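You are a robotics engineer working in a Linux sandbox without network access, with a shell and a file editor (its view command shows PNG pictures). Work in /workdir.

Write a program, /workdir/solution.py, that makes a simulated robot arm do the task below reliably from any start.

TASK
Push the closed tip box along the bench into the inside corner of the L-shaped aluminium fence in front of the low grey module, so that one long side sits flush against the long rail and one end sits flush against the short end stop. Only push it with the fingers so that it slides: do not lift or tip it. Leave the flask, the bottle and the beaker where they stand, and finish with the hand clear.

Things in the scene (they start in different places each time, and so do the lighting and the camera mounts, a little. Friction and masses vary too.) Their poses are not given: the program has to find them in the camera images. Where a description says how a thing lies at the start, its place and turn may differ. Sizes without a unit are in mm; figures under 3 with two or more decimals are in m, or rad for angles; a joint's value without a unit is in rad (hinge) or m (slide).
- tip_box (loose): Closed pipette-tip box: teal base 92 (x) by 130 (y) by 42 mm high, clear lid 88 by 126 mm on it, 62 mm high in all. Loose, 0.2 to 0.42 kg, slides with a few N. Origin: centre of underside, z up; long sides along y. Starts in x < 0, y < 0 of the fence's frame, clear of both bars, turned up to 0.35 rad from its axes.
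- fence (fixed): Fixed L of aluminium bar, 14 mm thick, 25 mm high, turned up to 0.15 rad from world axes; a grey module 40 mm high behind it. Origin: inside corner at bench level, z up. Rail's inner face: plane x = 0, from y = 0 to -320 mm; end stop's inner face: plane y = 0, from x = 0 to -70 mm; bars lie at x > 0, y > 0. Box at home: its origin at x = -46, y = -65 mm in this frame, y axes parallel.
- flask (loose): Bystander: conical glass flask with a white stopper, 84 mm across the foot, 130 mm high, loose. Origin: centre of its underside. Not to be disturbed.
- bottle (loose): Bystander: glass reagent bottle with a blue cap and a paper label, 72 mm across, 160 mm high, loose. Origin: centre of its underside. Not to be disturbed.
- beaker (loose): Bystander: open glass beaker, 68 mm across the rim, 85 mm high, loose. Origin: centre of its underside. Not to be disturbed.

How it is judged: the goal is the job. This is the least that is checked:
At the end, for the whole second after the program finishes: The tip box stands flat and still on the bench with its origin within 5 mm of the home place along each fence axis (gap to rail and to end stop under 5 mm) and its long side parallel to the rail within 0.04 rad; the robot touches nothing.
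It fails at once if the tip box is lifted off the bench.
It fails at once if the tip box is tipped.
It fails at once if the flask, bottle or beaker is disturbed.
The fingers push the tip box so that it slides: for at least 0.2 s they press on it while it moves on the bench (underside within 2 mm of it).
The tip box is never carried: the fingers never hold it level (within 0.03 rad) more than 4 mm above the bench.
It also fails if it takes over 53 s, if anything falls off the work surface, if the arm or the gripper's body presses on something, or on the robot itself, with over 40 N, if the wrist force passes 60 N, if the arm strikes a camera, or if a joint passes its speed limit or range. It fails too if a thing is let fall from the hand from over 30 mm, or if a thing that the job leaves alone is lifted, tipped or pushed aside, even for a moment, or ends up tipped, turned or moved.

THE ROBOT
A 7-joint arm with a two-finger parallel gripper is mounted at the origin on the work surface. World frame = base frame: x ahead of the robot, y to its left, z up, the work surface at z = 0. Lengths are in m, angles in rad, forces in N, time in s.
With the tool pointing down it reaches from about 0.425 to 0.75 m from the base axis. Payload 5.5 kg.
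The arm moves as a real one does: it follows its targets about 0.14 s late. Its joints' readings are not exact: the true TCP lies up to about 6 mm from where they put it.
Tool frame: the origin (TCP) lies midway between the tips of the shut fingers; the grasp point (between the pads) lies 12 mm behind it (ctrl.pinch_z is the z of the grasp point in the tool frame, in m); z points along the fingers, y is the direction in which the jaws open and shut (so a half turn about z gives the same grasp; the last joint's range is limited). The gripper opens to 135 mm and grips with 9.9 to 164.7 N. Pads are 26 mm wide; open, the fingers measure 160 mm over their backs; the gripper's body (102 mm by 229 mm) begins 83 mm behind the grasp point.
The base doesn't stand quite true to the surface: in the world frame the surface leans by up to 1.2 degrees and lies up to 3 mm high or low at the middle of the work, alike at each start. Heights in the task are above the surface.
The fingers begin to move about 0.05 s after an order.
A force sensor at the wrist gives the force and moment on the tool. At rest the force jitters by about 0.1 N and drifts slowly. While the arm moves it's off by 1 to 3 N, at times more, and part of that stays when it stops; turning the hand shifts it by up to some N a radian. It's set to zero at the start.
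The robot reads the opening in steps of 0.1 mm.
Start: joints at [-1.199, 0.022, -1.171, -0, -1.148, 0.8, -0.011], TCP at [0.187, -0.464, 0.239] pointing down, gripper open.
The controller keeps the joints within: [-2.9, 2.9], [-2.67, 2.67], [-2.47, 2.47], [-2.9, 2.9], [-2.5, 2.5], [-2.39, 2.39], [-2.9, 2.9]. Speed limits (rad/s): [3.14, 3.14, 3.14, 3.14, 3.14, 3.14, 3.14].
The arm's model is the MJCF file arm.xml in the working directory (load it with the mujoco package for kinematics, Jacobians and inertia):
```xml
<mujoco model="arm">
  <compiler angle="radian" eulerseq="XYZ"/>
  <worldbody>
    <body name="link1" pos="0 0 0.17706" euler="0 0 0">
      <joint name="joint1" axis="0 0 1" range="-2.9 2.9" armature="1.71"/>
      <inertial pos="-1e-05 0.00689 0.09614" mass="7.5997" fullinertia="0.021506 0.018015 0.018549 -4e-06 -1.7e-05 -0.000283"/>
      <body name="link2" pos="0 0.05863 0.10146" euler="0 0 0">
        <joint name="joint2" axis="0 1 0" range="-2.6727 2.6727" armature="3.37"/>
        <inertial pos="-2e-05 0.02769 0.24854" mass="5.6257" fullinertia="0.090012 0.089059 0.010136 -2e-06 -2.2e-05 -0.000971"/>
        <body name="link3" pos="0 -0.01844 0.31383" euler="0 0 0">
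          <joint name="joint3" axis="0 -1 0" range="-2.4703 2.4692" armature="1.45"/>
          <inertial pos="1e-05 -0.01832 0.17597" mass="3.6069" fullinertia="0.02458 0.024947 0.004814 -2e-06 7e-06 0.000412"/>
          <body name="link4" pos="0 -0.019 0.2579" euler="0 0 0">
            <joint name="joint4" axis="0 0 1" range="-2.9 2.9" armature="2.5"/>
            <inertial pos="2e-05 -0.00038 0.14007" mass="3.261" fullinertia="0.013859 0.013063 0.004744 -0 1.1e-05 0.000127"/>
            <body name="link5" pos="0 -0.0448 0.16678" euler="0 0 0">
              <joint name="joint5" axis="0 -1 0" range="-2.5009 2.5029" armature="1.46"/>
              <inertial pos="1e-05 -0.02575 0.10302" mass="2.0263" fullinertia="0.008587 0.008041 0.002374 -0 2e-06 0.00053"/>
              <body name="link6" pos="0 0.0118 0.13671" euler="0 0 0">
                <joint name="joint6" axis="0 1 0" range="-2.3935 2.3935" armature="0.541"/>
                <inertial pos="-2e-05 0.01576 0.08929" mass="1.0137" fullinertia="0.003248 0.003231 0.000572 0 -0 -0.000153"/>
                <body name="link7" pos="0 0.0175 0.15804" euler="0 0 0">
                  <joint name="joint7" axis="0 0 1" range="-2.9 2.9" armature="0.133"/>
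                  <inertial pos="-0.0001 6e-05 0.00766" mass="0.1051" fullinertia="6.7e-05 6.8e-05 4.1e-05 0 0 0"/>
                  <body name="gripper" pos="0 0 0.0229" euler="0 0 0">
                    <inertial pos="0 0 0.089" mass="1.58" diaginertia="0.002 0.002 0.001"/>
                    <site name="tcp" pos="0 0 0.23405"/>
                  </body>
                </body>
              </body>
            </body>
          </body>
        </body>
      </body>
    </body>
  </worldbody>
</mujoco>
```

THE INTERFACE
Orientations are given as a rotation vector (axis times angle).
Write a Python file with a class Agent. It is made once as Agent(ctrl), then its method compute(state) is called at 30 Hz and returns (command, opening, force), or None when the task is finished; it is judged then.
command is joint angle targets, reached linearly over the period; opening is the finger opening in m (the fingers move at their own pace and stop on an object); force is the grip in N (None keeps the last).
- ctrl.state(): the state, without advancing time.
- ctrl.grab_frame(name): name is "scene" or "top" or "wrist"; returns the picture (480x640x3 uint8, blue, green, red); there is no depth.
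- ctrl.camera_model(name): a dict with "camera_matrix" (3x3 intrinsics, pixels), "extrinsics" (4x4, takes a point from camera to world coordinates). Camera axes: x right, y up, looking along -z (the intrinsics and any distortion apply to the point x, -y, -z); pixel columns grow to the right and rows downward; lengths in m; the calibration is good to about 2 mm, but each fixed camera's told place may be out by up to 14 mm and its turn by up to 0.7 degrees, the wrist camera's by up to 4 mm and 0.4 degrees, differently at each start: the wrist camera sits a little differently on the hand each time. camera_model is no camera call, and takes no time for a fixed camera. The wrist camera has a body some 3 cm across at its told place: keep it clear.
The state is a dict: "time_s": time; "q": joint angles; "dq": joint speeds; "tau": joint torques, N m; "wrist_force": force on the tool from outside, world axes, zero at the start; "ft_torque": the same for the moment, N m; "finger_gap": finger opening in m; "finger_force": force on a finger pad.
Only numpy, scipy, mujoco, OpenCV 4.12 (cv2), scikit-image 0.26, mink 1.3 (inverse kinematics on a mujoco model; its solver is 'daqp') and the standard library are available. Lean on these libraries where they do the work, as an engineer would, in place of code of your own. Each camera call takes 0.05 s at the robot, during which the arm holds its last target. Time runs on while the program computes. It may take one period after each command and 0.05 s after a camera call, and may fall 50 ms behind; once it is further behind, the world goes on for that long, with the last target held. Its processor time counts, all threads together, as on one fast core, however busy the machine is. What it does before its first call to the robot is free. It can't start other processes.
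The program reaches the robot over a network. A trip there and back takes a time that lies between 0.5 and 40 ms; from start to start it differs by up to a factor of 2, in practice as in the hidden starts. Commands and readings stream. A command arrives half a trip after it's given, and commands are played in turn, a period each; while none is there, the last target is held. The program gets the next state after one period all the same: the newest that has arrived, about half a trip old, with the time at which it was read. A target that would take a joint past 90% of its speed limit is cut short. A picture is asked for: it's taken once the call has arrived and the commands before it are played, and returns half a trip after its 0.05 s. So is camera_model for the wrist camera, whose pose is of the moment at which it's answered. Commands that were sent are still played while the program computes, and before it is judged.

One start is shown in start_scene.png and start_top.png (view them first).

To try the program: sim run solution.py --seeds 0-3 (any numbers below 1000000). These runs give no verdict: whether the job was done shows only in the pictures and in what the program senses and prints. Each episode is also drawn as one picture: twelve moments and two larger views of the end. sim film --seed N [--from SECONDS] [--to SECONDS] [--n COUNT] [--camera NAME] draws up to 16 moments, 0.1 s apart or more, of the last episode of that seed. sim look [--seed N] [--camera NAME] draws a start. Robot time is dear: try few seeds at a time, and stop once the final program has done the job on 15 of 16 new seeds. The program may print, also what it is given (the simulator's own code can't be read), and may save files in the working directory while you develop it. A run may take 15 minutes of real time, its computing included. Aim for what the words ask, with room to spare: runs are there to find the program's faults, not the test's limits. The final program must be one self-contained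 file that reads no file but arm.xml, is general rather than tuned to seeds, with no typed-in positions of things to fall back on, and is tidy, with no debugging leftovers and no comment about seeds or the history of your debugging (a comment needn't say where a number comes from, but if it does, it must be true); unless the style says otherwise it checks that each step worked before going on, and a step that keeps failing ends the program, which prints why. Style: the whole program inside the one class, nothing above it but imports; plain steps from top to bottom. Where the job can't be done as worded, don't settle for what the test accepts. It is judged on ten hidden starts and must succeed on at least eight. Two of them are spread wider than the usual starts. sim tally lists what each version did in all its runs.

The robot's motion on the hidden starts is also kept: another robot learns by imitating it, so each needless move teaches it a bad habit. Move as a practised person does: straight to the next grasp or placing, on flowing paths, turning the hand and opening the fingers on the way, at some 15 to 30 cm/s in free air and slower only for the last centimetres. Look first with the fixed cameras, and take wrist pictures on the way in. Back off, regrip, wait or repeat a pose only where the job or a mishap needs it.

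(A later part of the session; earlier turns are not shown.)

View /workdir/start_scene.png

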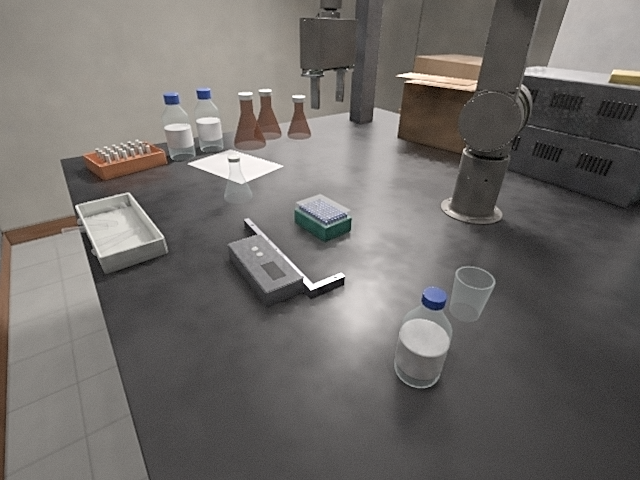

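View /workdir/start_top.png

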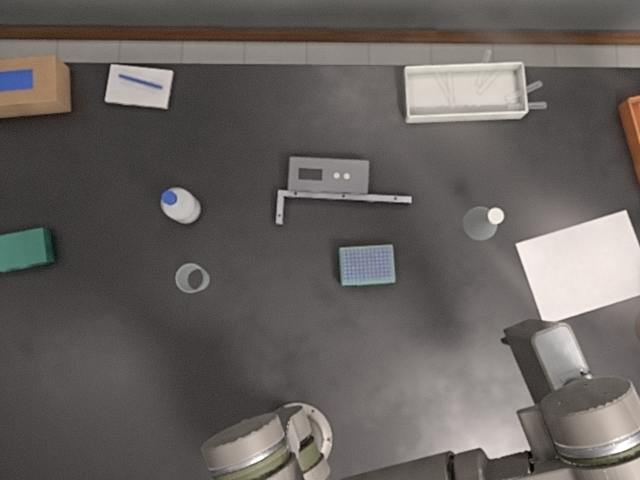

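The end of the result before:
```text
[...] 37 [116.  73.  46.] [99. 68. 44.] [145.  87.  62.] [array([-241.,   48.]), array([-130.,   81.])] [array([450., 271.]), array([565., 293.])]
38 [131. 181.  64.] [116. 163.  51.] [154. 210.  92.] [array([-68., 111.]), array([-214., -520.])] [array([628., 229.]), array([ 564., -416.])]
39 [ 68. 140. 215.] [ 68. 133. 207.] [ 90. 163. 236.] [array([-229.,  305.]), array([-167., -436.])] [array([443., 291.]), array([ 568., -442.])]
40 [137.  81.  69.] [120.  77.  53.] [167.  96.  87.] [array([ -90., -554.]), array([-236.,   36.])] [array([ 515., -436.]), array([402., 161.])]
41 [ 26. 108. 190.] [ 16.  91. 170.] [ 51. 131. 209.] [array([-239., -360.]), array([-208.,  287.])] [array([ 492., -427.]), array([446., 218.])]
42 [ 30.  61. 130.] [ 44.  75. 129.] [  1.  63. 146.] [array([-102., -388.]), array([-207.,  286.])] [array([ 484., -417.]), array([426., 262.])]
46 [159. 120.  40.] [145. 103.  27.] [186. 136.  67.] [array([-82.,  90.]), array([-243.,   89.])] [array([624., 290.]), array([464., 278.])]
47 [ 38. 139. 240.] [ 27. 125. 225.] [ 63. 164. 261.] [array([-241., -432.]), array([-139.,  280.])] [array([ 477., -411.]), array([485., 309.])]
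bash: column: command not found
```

```bash
cd /workdir; cat > solution.py <<'E'
import cv2
import mink
import mujoco
import numpy as np
from scipy.ndimage import map_coordinates
from scipy.optimize import least_squares


class Agent:
    """Slides the tip box into the fence's corner in one diagonal push.

    The open fingers straddle the box's outer corner, one on the long side and one on the
    end, so the box follows the hand in both place and turn. The last millimetres are
    steered by the wrist force. Things have poses (x, y, yaw); the hand, always pointing
    down, has (x, y, z, heading), the heading being the way it faces, square to the jaws.
    """

    PERIOD = 1 / 30

    BOX_HALF = np.array([0.046, 0.065])
    BOX_CORNERS = BOX_HALF * [[-1, -1], [1, -1], [1, 1], [-1, 1]]
    BASE_HEIGHT = 0.042
    BOX_HEIGHT = 0.062
    BAR_HEIGHT = 0.025
    FENCE_OUTLINE = np.array([[0, 0], [0, -0.32], [0.014, -0.32], [0.014, 0.014], [-0.07, 0.014], [-0.07, 0]])

    PAD_HALF_WIDTH = 0.013
    BODY_HALF = np.array([0.051, 0.1145])
    GRIP = 40.0

    LOOK_HEIGHT = 0.24      # fingertips well above the tallest glassware
    PUSH_HEIGHT = 0.019     # below the top of the bars, so that they cannot tip the box
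    BENCH_SLOPE = 0.02      # the push sinks at this slope, so that it never drags the box up
    STAND_OFF = 0.013       # from each finger to the box on the way down
    SEAT_ZONE = 0.007       # from the box to each bar where force takes over
    SEAT_FORCE = np.array([10.0, 10.0])

    def __init__(self, ctrl):
        self.ctrl = ctrl
        cv2.setNumThreads(1)
        model = mujoco.MjModel.from_xml_path("arm.xml")
        self.commanded = mink.Configuration(model)
        self.measured = mink.Configuration(model)
        self.tool_task = mink.FrameTask("tcp", "site", position_cost=1.0, orientation_cost=0.5)
        self.forearm_task = mink.PostureTask(model, cost=[0, 0, 0, 0.1, 0, 0, 0])
        self.forearm_task.set_target(np.zeros(model.nq))
        self.limits = [mink.ConfigurationLimit(model)]
        self.clock = 0.0
        self.strokes = []
        self.steps = self.job()

    def compute(self, state):
        self.state = state
        try:
            return next(self.steps, None)
        except RuntimeError as reason:
            print(f"Stopped: {reason}")
            return None

    # ---------------------------------------------------------------- the job

    def job(self):
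        # Take over the arm as it stands.
        self.commanded.update(self.state["q"])
        tool = self.tool_pose(self.state)
        self.goal = np.array([*tool[:3, 3], np.arctan2(-tool[1, 0], -tool[0, 0])])
        self.opening = self.state["finger_gap"]
        self.wrist_model = self.ctrl.camera_model("wrist")
        self.wrist_mount = np.linalg.inv(tool) @ self.wrist_model["extrinsics"]

        # Find everything from above, and choose where the fingers meet the box.
        box, fence, glassware = self.survey()
        grip, self.opening = self.choose_contacts(box, fence, glassware)

        # Swing over the glassware, and look at the box while starting down behind it.
        over = self.hand_at(box, grip, self.LOOK_HEIGHT, self.STAND_OFF)
        yield from self.wait(self.move(over, 0.22) - 0.35)
        down = self.move(self.hand_at(box, grip, self.PUSH_HEIGHT, self.STAND_OFF), 0.17)
        yield from self.wait(0.3)
        seen = self.look_at_box(box)

        # The top camera's error is a shift common to box and fence.
        fence[:2] += seen[:2] - box[:2]
        box = seen
        self.move(self.hand_at(box, grip, self.PUSH_HEIGHT, self.STAND_OFF), 0.17, least=0.6)
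        down -= 0.3

        for _ in range(3):
            yield from self.descend(down - 0.15)
            yield from self.push(box, fence, grip)
            seated = yield from self.seat(fence, grip)
            yield from self.withdraw(fence)

            # Check the result; if it falls short, push again from where the box now is.
            box, fence = self.look_at_corner(fence)
            gaps = -self.BOX_HALF - self.relative(fence, box[:2])
            turn = box[2] - fence[2]
            report = f"gap to rail {gaps[0] * 1000:.1f} mm, to end stop {gaps[1] * 1000:.1f} mm, turn {turn:.3f} rad"
            if gaps.max() < (0.0035 if seated else 0.002) and abs(turn) < 0.025:
                print(f"Box is home: {report}")
                return
            print(f"Box is not home yet: {report}")
            down = self.move(self.hand_at(box, grip, self.PUSH_HEIGHT, self.STAND_OFF), 0.15)
        raise RuntimeError("the box would not seat in three pushes")

    def survey(self):
        camera = self.projection(self.ctrl.camera_model("top"))
        for _ in range(3):
            image = self.ctrl.grab_frame("top")
            colours = self.colours(image)
            box = self.find_box(colours, camera)
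            if box is None:
                continue
            box, box_support = self.fit_box(colours[0], camera, box, (0.012, 0.006))
            fence, likeness = self.find_fence(image, camera, box)
            if box_support > 0.3 and likeness > 0.5:
                fence, _ = self.fit_fence(image, camera, fence, box)
                return box, fence, self.find_tall_glassware(image, colours[1], camera, box)
        raise RuntimeError("the top camera does not show the box and the fence")

    def choose_contacts(self, box, fence, glassware):
        """Hand pose in the box's frame, and opening: as near mid-face as the glassware allows."""
        options = []
        for shift in (0, -0.005, 0.005, -0.01, 0.01, -0.015, 0.015, -0.02):
            on_side = np.array([-self.BOX_HALF[0], shift])
            on_end = np.array([-shift, -self.BOX_HALF[1]])
            span = on_side - on_end
            opening = np.linalg.norm(span)
            facing = np.array([span[1], -span[0]]) / opening
            grip = np.array([*((on_side + on_end) / 2 - self.PAD_HALF_WIDTH * facing), np.arctan2(facing[1], facing[0])])
            path = np.linspace(self.hand_at(box, grip, 0, self.STAND_OFF), self.hand_at(self.home(fence), grip, 0), 8)
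            room = min((np.linalg.norm(np.maximum(np.abs(self.relative(hand[[0, 1, 3]], centre)) - self.BODY_HALF, 0)) - radius
                        for hand in path for centre, radius in glassware), default=np.inf)
            options.append((min(room, 0.03), grip, opening))
        room, grip, opening = max(options, key=lambda option: option[0])
        if room < 0:
            raise RuntimeError("the glassware leaves no room for the hand")
        return grip, opening

    def look_at_box(self, guess):
        for _ in range(3):
            image, camera = self.wrist_picture()
            box, support = self.fit_box(self.colours(image)[0], camera, guess, (0.035, 0.012, 0.005))
            if support > 0.4:
                return box
        raise RuntimeError("the wrist camera does not show the box")

    def descend(self, seconds):
        weight = self.state["wrist_force"][2]
        for command in self.wait(seconds):
            yield command
            if self.state["wrist_force"][2] - weight > 15:
                self.halt()
                yield from self.wait(self.move([*self.goal[:2], self.LOOK_HEIGHT, self.goal[3]], 0.15))
                raise RuntimeError("the fingers met something on the way down")
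        self.force_zero = np.array([*self.state["wrist_force"][:2], self.state["ft_torque"][2]])

    def push(self, box, fence, grip):
        """Take up the box's corner and slide it, turning it square, to just short of the bars."""
        yield from self.wait(self.move(self.hand_at(box, grip, self.PUSH_HEIGHT), 0.04, least=0.6) - 0.2)
        short = self.home(fence, self.SEAT_ZONE)
        distance = np.linalg.norm(short[:2] - box[:2])
        if np.all(self.relative(short, box[:2]) > -self.SEAT_ZONE):
            return
        seconds = self.move(self.hand_at(short, grip, self.PUSH_HEIGHT - self.BENCH_SLOPE * distance), 0.075)
        for command in self.wait(seconds - 0.1):
            yield command
            if np.linalg.norm(self.load(fence, grip)[0]) > 14:
                self.halt()
                return

    def seat(self, fence, grip):
        """Creep on until both bars push back, letting the hand turn as they square the box."""
        steady = 0
        for _ in range(round(5 / self.PERIOD)):
            force, moment = self.load(fence, grip)
            velocity = np.clip(0.001 * (self.SEAT_FORCE - force), -0.01, 0.01)
            spin = np.clip(0.1 * moment, -0.1, 0.1)
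            lever = self.goal[:2] - self.box_centre(grip)
            self.goal[:2] += (self.place([0, 0, fence[2]], velocity) + spin * np.array([-lever[1], lever[0]])) * self.PERIOD
            self.goal[3] += spin * self.PERIOD
            yield self.command()
            steady = steady + 1 if np.all(force > 0.75 * self.SEAT_FORCE) and abs(moment) < 0.2 else 0
            if steady * self.PERIOD > 0.2:
                return True
        return False

    def withdraw(self, fence):
        """Ease off the box before rising, so as not to drag it."""
        back = self.place([0, 0, fence[2]], [-0.01, -0.01])
        self.move(self.goal + [*back, 0, 0], 0.05, least=0.5)
        yield from self.wait(0.3)
        yield from self.wait(self.move([*self.goal[:2], self.LOOK_HEIGHT, self.goal[3]], 0.19) + 0.05)

    def look_at_corner(self, fence):
        for _ in range(3):
            image, camera = self.wrist_picture()
            box, box_support = self.fit_box(self.colours(image)[0], camera, self.home(fence), (0.035, 0.012, 0.005))
            seen, fence_support = self.fit_fence(image, camera, fence, box)
            if box_support > 0.4 and fence_support > 0.1:
                return box, seen
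        raise RuntimeError("the wrist camera does not show the box at the fence")

    # ---------------------------------------------------------------- motion

    def move(self, target, speed, least=0.4):
        """Add a smooth stroke to the target, on top of those under way; returns its duration."""
        step = np.asarray(target) - self.goal
        seconds = max(np.linalg.norm(step[:3]) / speed, abs(step[3]) / 0.9, least)
        self.strokes.append((self.clock, seconds, step))
        self.goal = self.goal + step
        return seconds

    def hand_now(self):
        hand = self.goal.copy()
        for start, seconds, step in self.strokes:
            s = min((self.clock - start) / seconds, 1)
            hand -= step * (1 - s * s * (3 - 2 * s))
        return hand

    def halt(self):
        """Drop the strokes under way, and hold the place that the hand has reached."""
        hand = self.hand_now()
        self.goal = np.array([*self.tool_pose(self.state)[:3, 3], hand[3]])
        self.strokes = []

    def wait(self, seconds):
        for _ in range(round(seconds / self.PERIOD)):
            yield self.command()

    def command(self):
        self.clock += self.PERIOD
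        hand = self.hand_now()
        rotation = mink.SO3.from_z_radians(hand[3]) @ mink.SO3.from_y_radians(np.pi)
        self.tool_task.set_target(mink.SE3.from_rotation_and_translation(rotation, hand[:3]))
        for _ in range(2):
            velocity = mink.solve_ik(self.commanded, [self.tool_task, self.forearm_task], self.PERIOD, "daqp",
                                     damping=1e-5, limits=self.limits)
            self.commanded.integrate_inplace(velocity, self.PERIOD)
        return self.commanded.q.copy(), self.opening, self.GRIP

    def tool_pose(self, state):
        self.measured.update(state["q"])
        return self.measured.get_transform_frame_to_world("tcp", "site").as_matrix()

    def load(self, fence, grip):
        """The hand's push along the fence's axes, and the moment on it about the box's centre."""
        fx, fy, moment = np.array([*self.state["wrist_force"][:2], self.state["ft_torque"][2]]) - self.force_zero
        lever = self.goal[:2] - self.box_centre(grip)
        return self.place([0, 0, -fence[2]], [-fx, -fy]), moment + lever[0] * fy - lever[1] * fx

    # ---------------------------------------------------------------- plane geometry

    @staticmethod
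    def place(pose, points):
        c, s = np.cos(pose[2]), np.sin(pose[2])
        return np.asarray(points) @ np.array([[c, s], [-s, c]]) + pose[:2]

    def relative(self, pose, points):
        return self.place([0, 0, -pose[2]], points - pose[:2])

    def home(self, fence, gap=0.0):
        return np.array([*self.place(fence, -self.BOX_HALF - gap), fence[2]])

    def hand_at(self, box, grip, height, gap=0.0):
        return np.array([*self.place(box, grip[:2] - gap), height, box[2] + grip[2]])

    def box_centre(self, grip):
        return self.place([*self.goal[:2], self.goal[3] - grip[2]], -grip[:2])

    # ---------------------------------------------------------------- vision

    @staticmethod
    def projection(model):
        return model["camera_matrix"] @ np.diag([1, -1, -1]) @ np.linalg.inv(model["extrinsics"])[:3]

    @staticmethod
    def to_pixels(camera, xy, z):
        p = np.column_stack([xy, np.broadcast_to(z, len(xy)), np.ones(len(xy))]) @ camera.T
        return p[:, :2] / p[:, 2:]

    @staticmethod
    def plane_to_image(camera, z):
        return np.column_stack([camera[:, :2], camera[:, 2] * z + camera[:, 3]])

    def to_plane(self, camera, pixels, z):
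        pixels = np.asarray(pixels, float).reshape(1, -1, 2)
        return cv2.perspectiveTransform(pixels, np.linalg.inv(self.plane_to_image(camera, z)))[0]

    def wrist_picture(self):
        image = self.ctrl.grab_frame("wrist")
        extrinsics = self.tool_pose(self.ctrl.state()) @ self.wrist_mount
        return image, self.projection({**self.wrist_model, "extrinsics": extrinsics})

    @staticmethod
    def colours(image):
        """How teal and how blue each pixel is, with the tint of the light taken out."""
        b, g, r = cv2.split(cv2.GaussianBlur(image, (0, 0), 1).astype(np.float32))
        grey = (b + g + r) / 3 + 1
        return [c - grey * np.median(c[::8, ::8] / grey[::8, ::8]) for c in (g - r, b - g)]

    def find_box(self, colours, camera):
        """Rough pose of the box-sized patch that holds the most of both teal and blue."""
        mask = cv2.morphologyEx((np.maximum(*colours) > 7).astype(np.uint8), cv2.MORPH_CLOSE, np.ones((5, 5)))
        best, box = 0.1, None
        for contour in cv2.findContours(mask, cv2.RETR_EXTERNAL, cv2.CHAIN_APPROX_SIMPLE)[0]:
            x, y, w, h = cv2.boundingRect(contour)
            share = min(np.mean(c[y:y + h, x:x + w] > 7) for c in colours)
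            centre, size, angle = cv2.minAreaRect(self.to_plane(camera, contour, self.BASE_HEIGHT).astype(np.float32))
            if share > best and np.abs(np.sort(size) - 2 * self.BOX_HALF).max() < 0.03:
                yaw = np.radians(angle) + (np.pi / 2 if size[0] > size[1] else 0)
                best, box = share, np.array([*centre, (yaw + np.pi / 2) % np.pi - np.pi / 2])
        return box

    def find_fence(self, image, camera, box):
        """Rough pose and score of the thin bright L that best matches, ahead and left of the box."""
        cell, low = 0.003, np.array([-0.1, -0.35])
        grey = cv2.cvtColor(image, cv2.COLOR_BGR2GRAY)
        ridges = np.minimum(cv2.morphologyEx(grey, cv2.MORPH_TOPHAT, np.ones((11, 11))), 60)
        outline = np.round((self.FENCE_OUTLINE - low) / cell * 16).astype(np.int32)
        template = cv2.fillPoly(np.zeros((130, 50), np.uint8), [outline], 255, cv2.LINE_AA, 4)
        best, fence = -1, None
        for yaw in np.arange(-0.33, 0.34, 0.03):
            frame = [*box[:2], yaw]
            c, s = cell * np.cos(yaw), cell * np.sin(yaw)
            x, y = self.place(frame, low)
            warp = self.plane_to_image(camera, self.BAR_HEIGHT) @ [[c, -s, x], [s, c, y], [0, 0, 1]]
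            plan = cv2.warpPerspective(ridges, warp, (160, 260), flags=cv2.INTER_LINEAR | cv2.WARP_INVERSE_MAP)
            _, score, _, at = cv2.minMaxLoc(cv2.matchTemplate(plan, template, cv2.TM_CCOEFF_NORMED))
            if score > best:
                best, fence = score, np.array([*self.place(frame, np.array(at) * cell), yaw])
        return fence, best

    def find_tall_glassware(self, image, blue, camera, box):
        """Centre and radius, at the height of the hand's body, of the bottle and the flask.

        They are found by the blue cap and the round stopper. The beaker passes under the body.
        """
        _, _, stats, centres = cv2.connectedComponentsWithStats((blue > 35).astype(np.uint8))
        caps = [c for s, c in zip(stats, centres) if 80 < s[cv2.CC_STAT_AREA] < 350 and max(s[2:4]) < 24]
        circles = cv2.HoughCircles(cv2.cvtColor(image, cv2.COLOR_BGR2GRAY), cv2.HOUGH_GRADIENT_ALT, 1, 10,
                                   param1=100, param2=0.8, minRadius=6, maxRadius=11)
        stoppers = [] if circles is None else [c[:2] for c in circles[0] if c[2] < 9.5]
        found = [(self.to_plane(camera, c, 0.16)[0], 0.034) for c in caps]
        found += [(self.to_plane(camera, c, 0.13)[0], 0.022) for c in stoppers]
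        return [(centre, radius) for centre, radius in found if np.any(np.abs(self.relative(box, centre)) > self.BOX_HALF)]

    def fit_box(self, teal, camera, box, reaches):
        """Fit the teal base's silhouette: lower edges on the sides facing the camera, else upper."""
        eye = -np.linalg.solve(camera[:, :3], camera[:, 3])
        x, y = self.relative(box, eye[:2]) / self.BOX_HALF
        heights = np.where([y < -1, x > 1, y > 1, x < -1], 0, self.BASE_HEIGHT)
        return self.fit_outline(teal, camera, box, self.BOX_CORNERS, heights, reaches)

    def fit_fence(self, image, camera, fence, box):
        """Fit the bright top of the bars, leaving out what the box hides."""
        grey = cv2.cvtColor(image, cv2.COLOR_BGR2GRAY).astype(np.float32)
        corners = np.vstack([self.to_pixels(camera, self.place(box, self.BOX_CORNERS), z) for z in (0, self.BOX_HEIGHT)])
        cv2.fillConvexPoly(grey, cv2.convexHull(corners.round().astype(np.int32)), np.nan)
        return self.fit_outline(grey, camera, fence, self.FENCE_OUTLINE, [self.BAR_HEIGHT] * 6, (0.007, 0.005))

    def fit_outline(self, feature, camera, pose, outline, heights, reaches):
        """Move an anticlockwise outline onto where the feature falls off outwards.

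        Returns the pose and the share of the outline that lies on such an edge.
        """
        points, normals, z = [], [], []
        for a, b, height in zip(outline, np.roll(outline, -1, axis=0), heights):
            length = np.linalg.norm(b - a)
            for along in np.arange(0.005, length - 0.004, 0.004):
                points.append(a + (b - a) * along / length)
                normals.append(np.array([b[1] - a[1], a[0] - b[0]]) / length)
                z.append(height)
        points, normals = np.array(points), np.array(normals)

        for reach in reaches:
            steps = np.linspace(-reach, reach, 41)
            probes = self.place(pose, points[:, None] + steps[:, None] * normals[:, None])
            pixels = self.to_pixels(camera, probes.reshape(-1, 2), np.repeat(z, len(steps)))
            profiles = map_coordinates(feature, pixels.T[::-1], order=1, cval=np.nan).reshape(len(points), -1)
            fall = np.nan_to_num(profiles[:, :-4] - profiles[:, 4:])
            strength = fall.max(axis=1)
            clear = strength > 0.25 * np.percentile(strength, 90)
            if clear.sum() < 10:
                return pose, 0.0
            edges = probes[np.arange(len(points)), fall.argmax(axis=1) + 2]

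            def misfit_mm(trial):
                return 1000 * np.sum((self.relative(trial, edges) - points) * normals, axis=1)[clear]

            fit = least_squares(misfit_mm, pose, loss="soft_l1", f_scale=1.5, x_scale=[1, 1, 10], ftol=1e-4)
            pose = fit.x
        return pose, np.sum(np.abs(fit.fun) < 2.5) / len(points)
E
cat > devtail.py <<'E'

import pickle, os, time
Base = Agent
class Agent(Base):
    def __init__(s, c):
        super().__init__(c); s.log=[]; s.pics=[]; s.phase='start'; s.info={}
    def wrist_picture(s):
        t0=s.state['time_s']; im,cam=super().wrist_picture(); s.pics.append((im,cam,t0,s.ctrl.state()['time_s'])); return im,cam
    def survey(s):
        r=super().survey(); s.info['survey']=(r[0].copy(),r[1].copy(),r[2]); return r
    def choose_contacts(s,*a):
        r=super().choose_contacts(*a); s.info['grip']=r; return r
    def look_at_box(s,g):
        r=super().look_at_box(g); s.info['seen']=r.copy(); return r
    def descend(s,*a): s.phase='desc'; return super().descend(*a)
    def push(s,*a): s.phase='push'; s.info['fence']=a[1].copy(); return super().push(*a)
    def seat(s,*a): s.phase='seat'; return super().seat(*a)
    def withdraw(s,*a): s.phase='with'; return super().withdraw(*a)
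    def compute(s, st):
        r=super().compute(st)
        ld=s.load(s.info['fence'],s.info['grip'][0]) if 'fence' in s.info else (np.zeros(2),0)
        s.log.append((s.phase,st,s.hand_now(),s.tool_pose(st),ld))
        if r is None:
            os.makedirs('runs',exist_ok=True); k=len(os.listdir('runs'))
            pickle.dump((s.log,s.pics,s.info,s.ctrl.grab_frame('scene')),open(f'runs/r{k}.pkl','wb'))
            print('log',k,'t',round(st['time_s'],2),{p:sum(l[0]==p for l in s.log) for p in ('start','desc','push','seat','with')})
        return r
E
cat > show.py <<'E'
import pickle,sys,numpy as np
np.set_printoptions(precision=1,suppress=True,linewidth=200)
from solution import Agent
a=Agent(None)
log,pics,info,_=pickle.load(open(f'runs/r{sys.argv[1]}.pkl','rb'));f=info['fence'];g=info['grip'][0]
h0=a.hand_at(a.home(f),g,0)
print('top->wrist',(info['seen']-info['survey'][0])*1000,[(p[2],p[3]) for p in pics],info['grip'][1])
n=int(sys.argv[2]) if len(sys.argv)>2 else 2
for i,(ph,st,h,T,ld) in enumerate(log):
    if (ph in('push','seat') or (ph=='with' and T[2,3]<.04) or (ph=='desc' and T[2,3]<.05)) and i%n==0:
        r=lambda p:a.place([0,0,-f[2]],p[:2]-h0[:2])*1000
        print(ph,f"{st['time_s']:.2f}",r(h),r(T[:3,3]),f"z{T[2,3]*1000:.1f} yaw{(h[3]-h0[3])*1000:.0f} {(np.arctan2(-T[1,0],-T[0,0])-h0[3])*1000:.0f}",'F',ld[0],f"Fz{st['wrist_force'][2]:.1f} M{ld[1]:.2f} gap{st['finger_gap']*1000:.1f} ff{st['finger_force']:.1f}")
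E
cat solution.py devtail.py > dev.py; sim run dev.py --seeds 0; python show.py 0
```

```text
seed 0: ran (11.28 s)
  peaks (forces smoothed over 0.04 s; joint_speed as a share of its limit): {'wrist_N': 20.17, 'joint_speed': 0.26}
  printed:
    Box is home: gap to rail -0.0 mm, to end stop 0.4 mm, turn -0.003 rad
    log 0 t 9.84 {'start': 74, 'desc': 25, 'push': 51, 'seat': 95, 'with': 47}
seed 0 drawn, picture: /workdir/pics/film_13_0.png
1 run
top->wrist [-8.1 -0.9 21.1] [(2.5417, 2.6083), (9.8417, 9.9083)] 0.07963039620647382
push 3.48 [-96.5 -91.4] [-97.1 -90.6] z49.2 yaw169 171 F [-0.1 -0.6] Fz-1.3 M-0.01 gap79.7 ff0.0
push 3.54 [-95.5 -90.1] [-97.  -90.6] z38.6 yaw169 171 F [-1.   0.1] Fz-2.8 M0.05 gap79.7 ff0.0
push 3.61 [-94.1 -88.1] [-96.8 -90.6] z30.1 yaw169 171 F [ 0.1 -0.7] Fz-2.8 M-0.01 gap79.7 ff0.0
push 3.67 [-92.4 -85.7] [-96.1 -90.4] z24.4 yaw169 171 F [0.7 0.4] Fz-1.1 M-0.01 gap79.7 ff0.0
push 3.74 [-90.7 -83.2] [-95.  -89.7] z21.3 yaw169 171 F [-0.9  0.4] Fz0.0 M0.05 gap79.7 ff0.0
push 3.81 [-89.  -80.8] [-94.8 -88.2] z18.8 yaw169 169 F [-0.8  0.2] Fz-0.3 M0.05 gap79.7 ff0.0
push 3.88 [-87.  -78.4] [-94.9 -86.3] z16.4 yaw167 169 F [-0.1 -0.4] Fz-0.7 M0.00 gap79.7 ff0.0
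push 3.94 [-84.6 -75.7] [-92.8 -83.8] z16.0 yaw164 169 F [ 0.8 -0.6] Fz-1.3 M-0.02 gap79.7 ff0.0
push 4.01 [-81.9 -73.1] [-89.3 -80.9] z16.5 yaw159 168 F [ 0.4 -0.8] Fz-0.3 M-0.03 gap79.7 ff0.1
push 4.08 [-78.8 -70.4] [-85.2 -77.9] z17.2 yaw153 166 F [-1.4  0.8] Fz0.1 M0.17 gap79.7 ff0.9
push 4.14 [-75.  -67.1] [-82.6 -75.1] z17.7 yaw145 162 F [-0.2  1.4] Fz-1.0 M0.07 gap79.7 ff0.3
push 4.21 [-70.7 -63.2] [-80.2 -72.4] z18.0 yaw136 157 F [-0.4  0.4] Fz-0.3 M0.04 gap79.7 ff0.3
push 4.28 [-65.9 -59. ] [-77.1 -69.4] z18.2 yaw125 150 F [-0.   0.5] Fz0.0 M0.05 gap79.7 ff0.3
push 4.34 [-60.8 -54.5] [-73.3 -65.9] z18.3 yaw114 142 F [0.8 0.8] Fz-1.4 M0.03 gap79.7 ff0.3
push 4.41 [-55.4 -49.7] [-69. -62.] z18.3 yaw103 133 F [ 1.5 -0.7] Fz-0.5 M-0.05 gap79.7 ff0.3
push 4.47 [-49.8 -44.8] [-64.2 -57.7] z18.3 yaw91 122 F [-0.  -0.8] Fz-1.4 M-0.01 gap79.7 ff0.3
push 4.54 [-44.2 -39.8] [-59.1 -53.2] z18.3 yaw79 111 F [-0.3 -0.9] Fz-0.6 M0.01 gap79.7 ff0.4
push 4.61 [-38.6 -34.9] [-53.7 -48.4] z18.2 yaw67 100 F [ 0.  -0.1] Fz1.0 M0.02 gap79.7 ff0.5
push 4.67 [-33.2 -30.1] [-48.2 -43.6] z18.1 yaw56 88 F [0.3 1.8] Fz1.0 M0.08 gap79.7 ff0.5
push 4.74 [-28.  -25.6] [-42.7 -38.7] z18.0 yaw45 77 F [-0.   1.3] Fz1.7 M0.06 gap79.7 ff0.6
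push 4.81 [-23.2 -21.3] [-37.2 -33.8] z17.8 yaw34 65 F [0.5 1.4] Fz0.8 M0.04 gap79.7 ff0.6
push 4.88 [-18.8 -17.4] [-32.  -29.1] z17.6 yaw25 54 F [0.2 1.2] Fz1.1 M0.06 gap79.7 ff0.6
push 4.94 [-14.9 -14. ] [-26.9 -24.7] z17.5 yaw17 43 F [-0.6 -0.1] Fz2.1 M0.04 gap79.7 ff0.6
push 5.01 [-11.7 -11.2] [-22.3 -20.5] z17.3 yaw10 33 F [-0.8  0.7] Fz1.3 M0.09 gap79.7 ff0.6
push 5.08 [-9.3 -9. ] [-18.1 -16.8] z17.2 yaw5 24 F [0.1 0.8] Fz-0.1 M0.04 gap79.7 ff0.6
seat 5.14 [-7.4 -7.3] [-14.5 -13.6] z17.1 yaw1 16 F [1.8 1. ] Fz-0.9 M-0.02 gap79.7 ff0.6
seat 5.21 [-6.1 -6.1] [-11.5 -11. ] z17.0 yaw0 10 F [-0.1  1.1] Fz0.7 M0.06 gap79.7 ff0.6
seat 5.28 [-5.4 -5.5] [-9.2 -8.9] z16.9 yaw1 5 F [0.1 0.8] Fz1.0 M0.04 gap79.7 ff0.6
seat 5.34 [-4.7 -4.9] [-7.4 -7.3] z16.8 yaw1 3 F [ 0.2 -0. ] Fz1.2 M-0.01 gap79.7 ff0.6
seat 5.41 [-4.1 -4.2] [-6.3 -6.3] z16.8 yaw1 1 F [ 0.7 -0.3] Fz0.6 M-0.03 gap79.7 ff0.6
seat 5.47 [-3.5 -3.7] [-5.6 -5.6] z16.8 yaw1 1 F [1.2 3. ] Fz2.2 M-0.06 gap79.7 ff1.7
seat 5.54 [-3.  -3.4] [-5.4 -5.3] z16.8 yaw-0 -0 F [2.4 6.2] Fz4.4 M-0.12 gap79.7 ff3.2
seat 5.61 [-2.6 -3.2] [-5.2 -5.1] z16.8 yaw-1 -1 F [3.2 8.2] Fz5.6 M-0.19 gap79.7 ff4.3
seat 5.67 [-2.2 -3.1] [-5. -5.] z16.8 yaw-3 -2 F [3.5 9.5] Fz6.4 M-0.22 gap79.7 ff4.8
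seat 5.74 [-1.8 -3.1] [-4.6 -4.9] z16.8 yaw-4 -3 F [ 3.6 10.2] Fz6.8 M-0.21 gap79.7 ff5.0
seat 5.81 [-1.5 -3. ] [-4.2 -4.8] z16.8 yaw-6 -5 F [3.6 9.9] Fz6.5 M-0.23 gap79.7 ff5.0
seat 5.88 [-1.1 -3. ] [-3.8 -4.6] z16.8 yaw-7 -6 F [3.4 9.6] Fz6.3 M-0.19 gap79.7 ff4.8
seat 5.94 [-0.7 -2.8] [-3.2 -4.4] z16.8 yaw-8 -7 F [2.7 8.1] Fz5.4 M-0.17 gap79.7 ff4.2
seat 6.01 [-0.2 -2.6] [-2.6 -4.2] z16.8 yaw-9 -8 F [2.7 6.8] Fz4.8 M-0.18 gap79.7 ff3.7
seat 6.08 [ 0.2 -2.3] [-2.1 -4.1] z16.8 yaw-10 -9 F [2.8 6.5] Fz4.6 M-0.17 gap79.7 ff3.5
seat 6.14 [ 0.6 -2.1] [-1.6 -3.9] z16.8 yaw-12 -11 F [3.1 6.7] Fz4.5 M-0.19 gap79.7 ff3.5
seat 6.21 [ 1.  -1.8] [-1.4 -3.9] z16.7 yaw-13 -12 F [4.3 6.3] Fz5.5 M-0.26 gap79.7 ff3.3
seat 6.28 [ 1.2 -1.6] [-1.4 -3.7] z16.7 yaw-15 -13 F [5.1 8.2] Fz6.7 M-0.30 gap79.7 ff4.2
seat 6.34 [ 1.4 -1.4] [-1.4 -3.6] z16.7 yaw-17 -15 F [5.6 9.2] Fz7.5 M-0.33 gap79.7 ff4.7
seat 6.41 [ 1.6 -1.3] [-1.3 -3.4] z16.7 yaw-20 -17 F [6.  9.8] Fz8.0 M-0.36 gap79.7 ff5.1
seat 6.47 [ 1.8 -1.2] [-1.2 -3.4] z16.7 yaw-22 -19 F [ 6.7 10.1] Fz8.8 M-0.39 gap79.7 ff5.2
seat 6.54 [ 1.9 -1.2] [-1.2 -3.3] z16.7 yaw-25 -21 F [ 7.1 10.5] Fz9.0 M-0.41 gap79.7 ff5.2
seat 6.61 [ 1.9 -1.1] [-1.1 -3.2] z16.7 yaw-28 -24 F [ 7.2 10.2] Fz9.2 M-0.42 gap79.7 ff5.2
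seat 6.67 [ 2.1 -1. ] [-1.  -3.1] z16.7 yaw-30 -26 F [ 6.3 10.3] Fz8.1 M-0.33 gap79.7 ff5.2
seat 6.74 [ 2.2 -0.8] [-0.8 -2.9] z16.7 yaw-33 -28 F [7.  8.7] Fz7.4 M-0.38 gap79.7 ff4.6
seat 6.81 [ 2.3 -0.6] [-0.7 -2.7] z16.6 yaw-35 -31 F [7.2 8.2] Fz7.7 M-0.37 gap79.7 ff4.7
seat 6.88 [ 2.4 -0.4] [-0.6 -2.5] z16.6 yaw-38 -33 F [7.  7.8] Fz7.8 M-0.36 gap79.7 ff4.8
seat 6.94 [ 2.5 -0.2] [-0.5 -2.4] z16.6 yaw-40 -36 F [8.1 8.1] Fz8.6 M-0.42 gap79.7 ff5.1
seat 7.01 [2.6 0. ] [-0.5 -2.2] z16.6 yaw-43 -38 F [6.1 8.9] Fz7.7 M-0.24 gap79.7 ff5.2
seat 7.08 [2.8 0. ] [-0.5 -2.1] z16.6 yaw-43 -40 F [ 6.2 10.5] Fz8.1 M-0.06 gap79.7 ff5.9
seat 7.14 [ 3.  -0.1] [-0.5 -2.1] z16.6 yaw-42 -42 F [ 7.4 11.7] Fz9.0 M0.15 gap79.7 ff6.7
seat 7.21 [ 3.2 -0.3] [-0.6 -2.1] z16.6 yaw-41 -43 F [ 7.9 11.9] Fz9.3 M0.25 gap79.7 ff7.0
seat 7.28 [ 3.4 -0.5] [-0.6 -2.1] z16.6 yaw-39 -43 F [ 8.2 12.1] Fz9.6 M0.28 gap79.7 ff7.2
seat 7.34 [ 3.6 -0.7] [-0.5 -2.1] z16.6 yaw-37 -43 F [ 8.5 12.3] Fz10.1 M0.28 gap79.7 ff7.3
seat 7.41 [ 3.8 -0.9] [-0.6 -2.1] z16.6 yaw-35 -43 F [ 9.  12.4] Fz10.5 M0.27 gap79.7 ff7.4
seat 7.47 [ 3.9 -1.1] [-0.6 -2.1] z16.6 yaw-33 -43 F [ 9.2 12.5] Fz10.7 M0.26 gap79.7 ff7.6
seat 7.54 [ 4.  -1.3] [-0.5 -2.1] z16.6 yaw-33 -42 F [ 9.2 12.6] Fz11.0 M0.04 gap79.7 ff7.4
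seat 7.61 [ 4.  -1.5] [-0.5 -2.1] z16.6 yaw-33 -40 F [ 9.4 13. ] Fz11.0 M-0.13 gap79.7 ff7.2
seat 7.67 [ 4.  -1.7] [-0.5 -2.1] z16.6 yaw-35 -39 F [ 9.5 13.1] Fz11.2 M-0.24 gap79.7 ff7.2
seat 7.74 [ 3.9 -1.8] [-0.5 -2.1] z16.6 yaw-37 -39 F [ 9.4 13.1] Fz11.2 M-0.27 gap79.7 ff7.1
seat 7.81 [ 3.9 -1.9] [-0.5 -2.1] z16.6 yaw-39 -39 F [ 9.3 13.1] Fz11.1 M-0.28 gap79.7 ff7.1
seat 7.88 [ 3.9 -2.1] [-0.5 -2.1] z16.6 yaw-40 -39 F [ 9.4 13. ] Fz11.1 M-0.28 gap79.7 ff7.1
seat 7.94 [ 3.9 -2.2] [-0.5 -2.1] z16.6 yaw-42 -39 F [ 9.4 13. ] Fz11.2 M-0.28 gap79.7 ff7.1
seat 8.01 [ 3.8 -2.4] [-0.5 -2.1] z16.6 yaw-44 -39 F [ 9.4 13.1] Fz11.2 M-0.27 gap79.7 ff7.1
seat 8.07 [ 3.8 -2.5] [-0.5 -2.1] z16.6 yaw-46 -39 F [ 9.3 12.6] Fz11.1 M-0.19 gap79.7 ff7.1
seat 8.14 [ 3.8 -2.7] [-0.5 -2.1] z16.6 yaw-46 -41 F [ 9.5 12.9] Fz11.2 M-0.03 gap79.7 ff7.3
seat 8.21 [ 3.9 -2.9] [-0.5 -2.1] z16.6 yaw-46 -42 F [ 9.7 12.7] Fz11.2 M0.08 gap79.7 ff7.5
seat 8.28 [ 3.9 -3.1] [-0.5 -2.1] z16.6 yaw-45 -42 F [ 9.6 12.8] Fz11.0 M0.14 gap79.7 ff7.6
with 8.34 [ 3.4 -3.6] [-0.5 -2.1] z16.6 yaw-45 -42 F [ 9.8 12.8] Fz11.1 M0.13 gap79.7 ff7.6
with 8.41 [ 2.2 -4.8] [-0.5 -2.1] z16.6 yaw-45 -42 F [ 9.7 12.9] Fz11.1 M0.13 gap79.7 ff7.6
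with 8.47 [ 0.4 -6.6] [-0.5 -2.1] z16.6 yaw-45 -42 F [ 9.7 12.9] Fz11.1 M0.12 gap79.7 ff7.6
with 8.54 [-1.6 -8.6] [-0.5 -2.2] z16.6 yaw-45 -42 F [10.3  9.2] Fz9.6 M0.08 gap79.7 ff7.2
with 8.61 [ -3.5 -10.5] [-0.8 -2.5] z16.4 yaw-45 -43 F [-1.1 -1. ] Fz0.0 M0.04 gap79.7 ff0.5
with 8.68 [ -5. -12.] [-1.5 -3.7] z16.1 yaw-45 -43 F [-0.3 -0.4] Fz-0.8 M0.01 gap79.7 ff0.0
with 8.74 [ -5.9 -13. ] [-1.3 -5.4] z16.5 yaw-45 -42 F [-1.7 -0.9] Fz-0.5 M0.05 gap79.7 ff0.0
with 8.81 [ -6.1 -13.1] [-2.7 -7.7] z18.9 yaw-45 -43 F [-0.2 -0.5] Fz-1.8 M0.00 gap79.7 ff0.0
with 8.88 [ -6.1 -13.1] [-3.6 -9.6] z23.7 yaw-45 -43 F [ 0.3 -0.1] Fz-0.9 M0.01 gap79.7 ff0.0
with 8.94 [ -6.1 -13.1] [ -4.8 -11.1] z29.6 yaw-45 -44 F [1.  0.7] Fz-2.6 M-0.02 gap79.7 ff0.0
```

View /workdir/pics/film_13_0.png

```bash
cd /workdir; cat > wp.py <<'E'
import pickle,sys,cv2,numpy as np
from solution import Agent
a=Agent(None);O=[]
for k in sys.argv[1:]:
    log,pics,info,_=pickle.load(open(f'runs/r{k}.pkl','rb'));row=[]
    for i in (0,-1):
        im,c=pics[i][:2];o=im.copy()
        b,q=a.fit_box(a.colours(im)[0],c,info['seen'] if i==0 else a.home(info['fence']),(.035,.012,.005))
        L=[(a.place(b,a.BOX_CORNERS),z) for z in (0,.042)];qf=0
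        if i: f,qf=a.fit_fence(im,c,info['fence'],b);L.append((a.place(f,a.FENCE_OUTLINE),.025));print(k,q0,q,qf,((f-info['fence'])*1000).round(1))
        q0=q
        for xy,z in L: cv2.polylines(o,[(a.to_pixels(c,xy,z)*16).astype(np.int32)],True,(0,0,255),1,cv2.LINE_AA,4)
        row.append(o)
    O.append(np.hstack(row+[im]))
cv2.imwrite('pics/z.png',np.vstack(O))
E
python wp.py 0
```

View /workdir/pics/z.png

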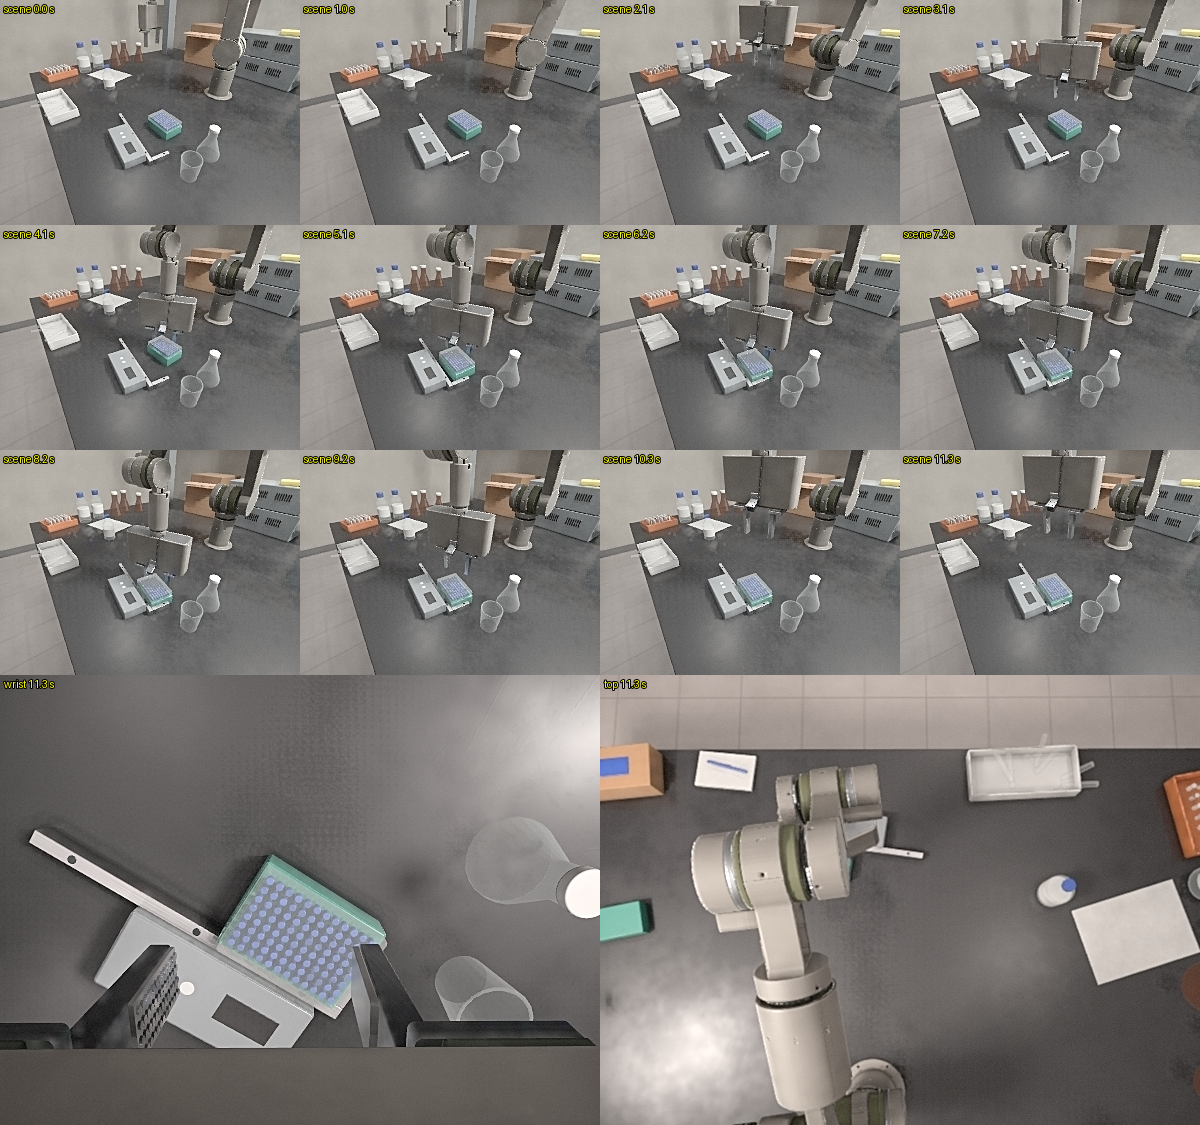

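```text
0 0.75 0.9038461538461539 0.457286432160804 [ 2.4 -3.2  3.1]
```

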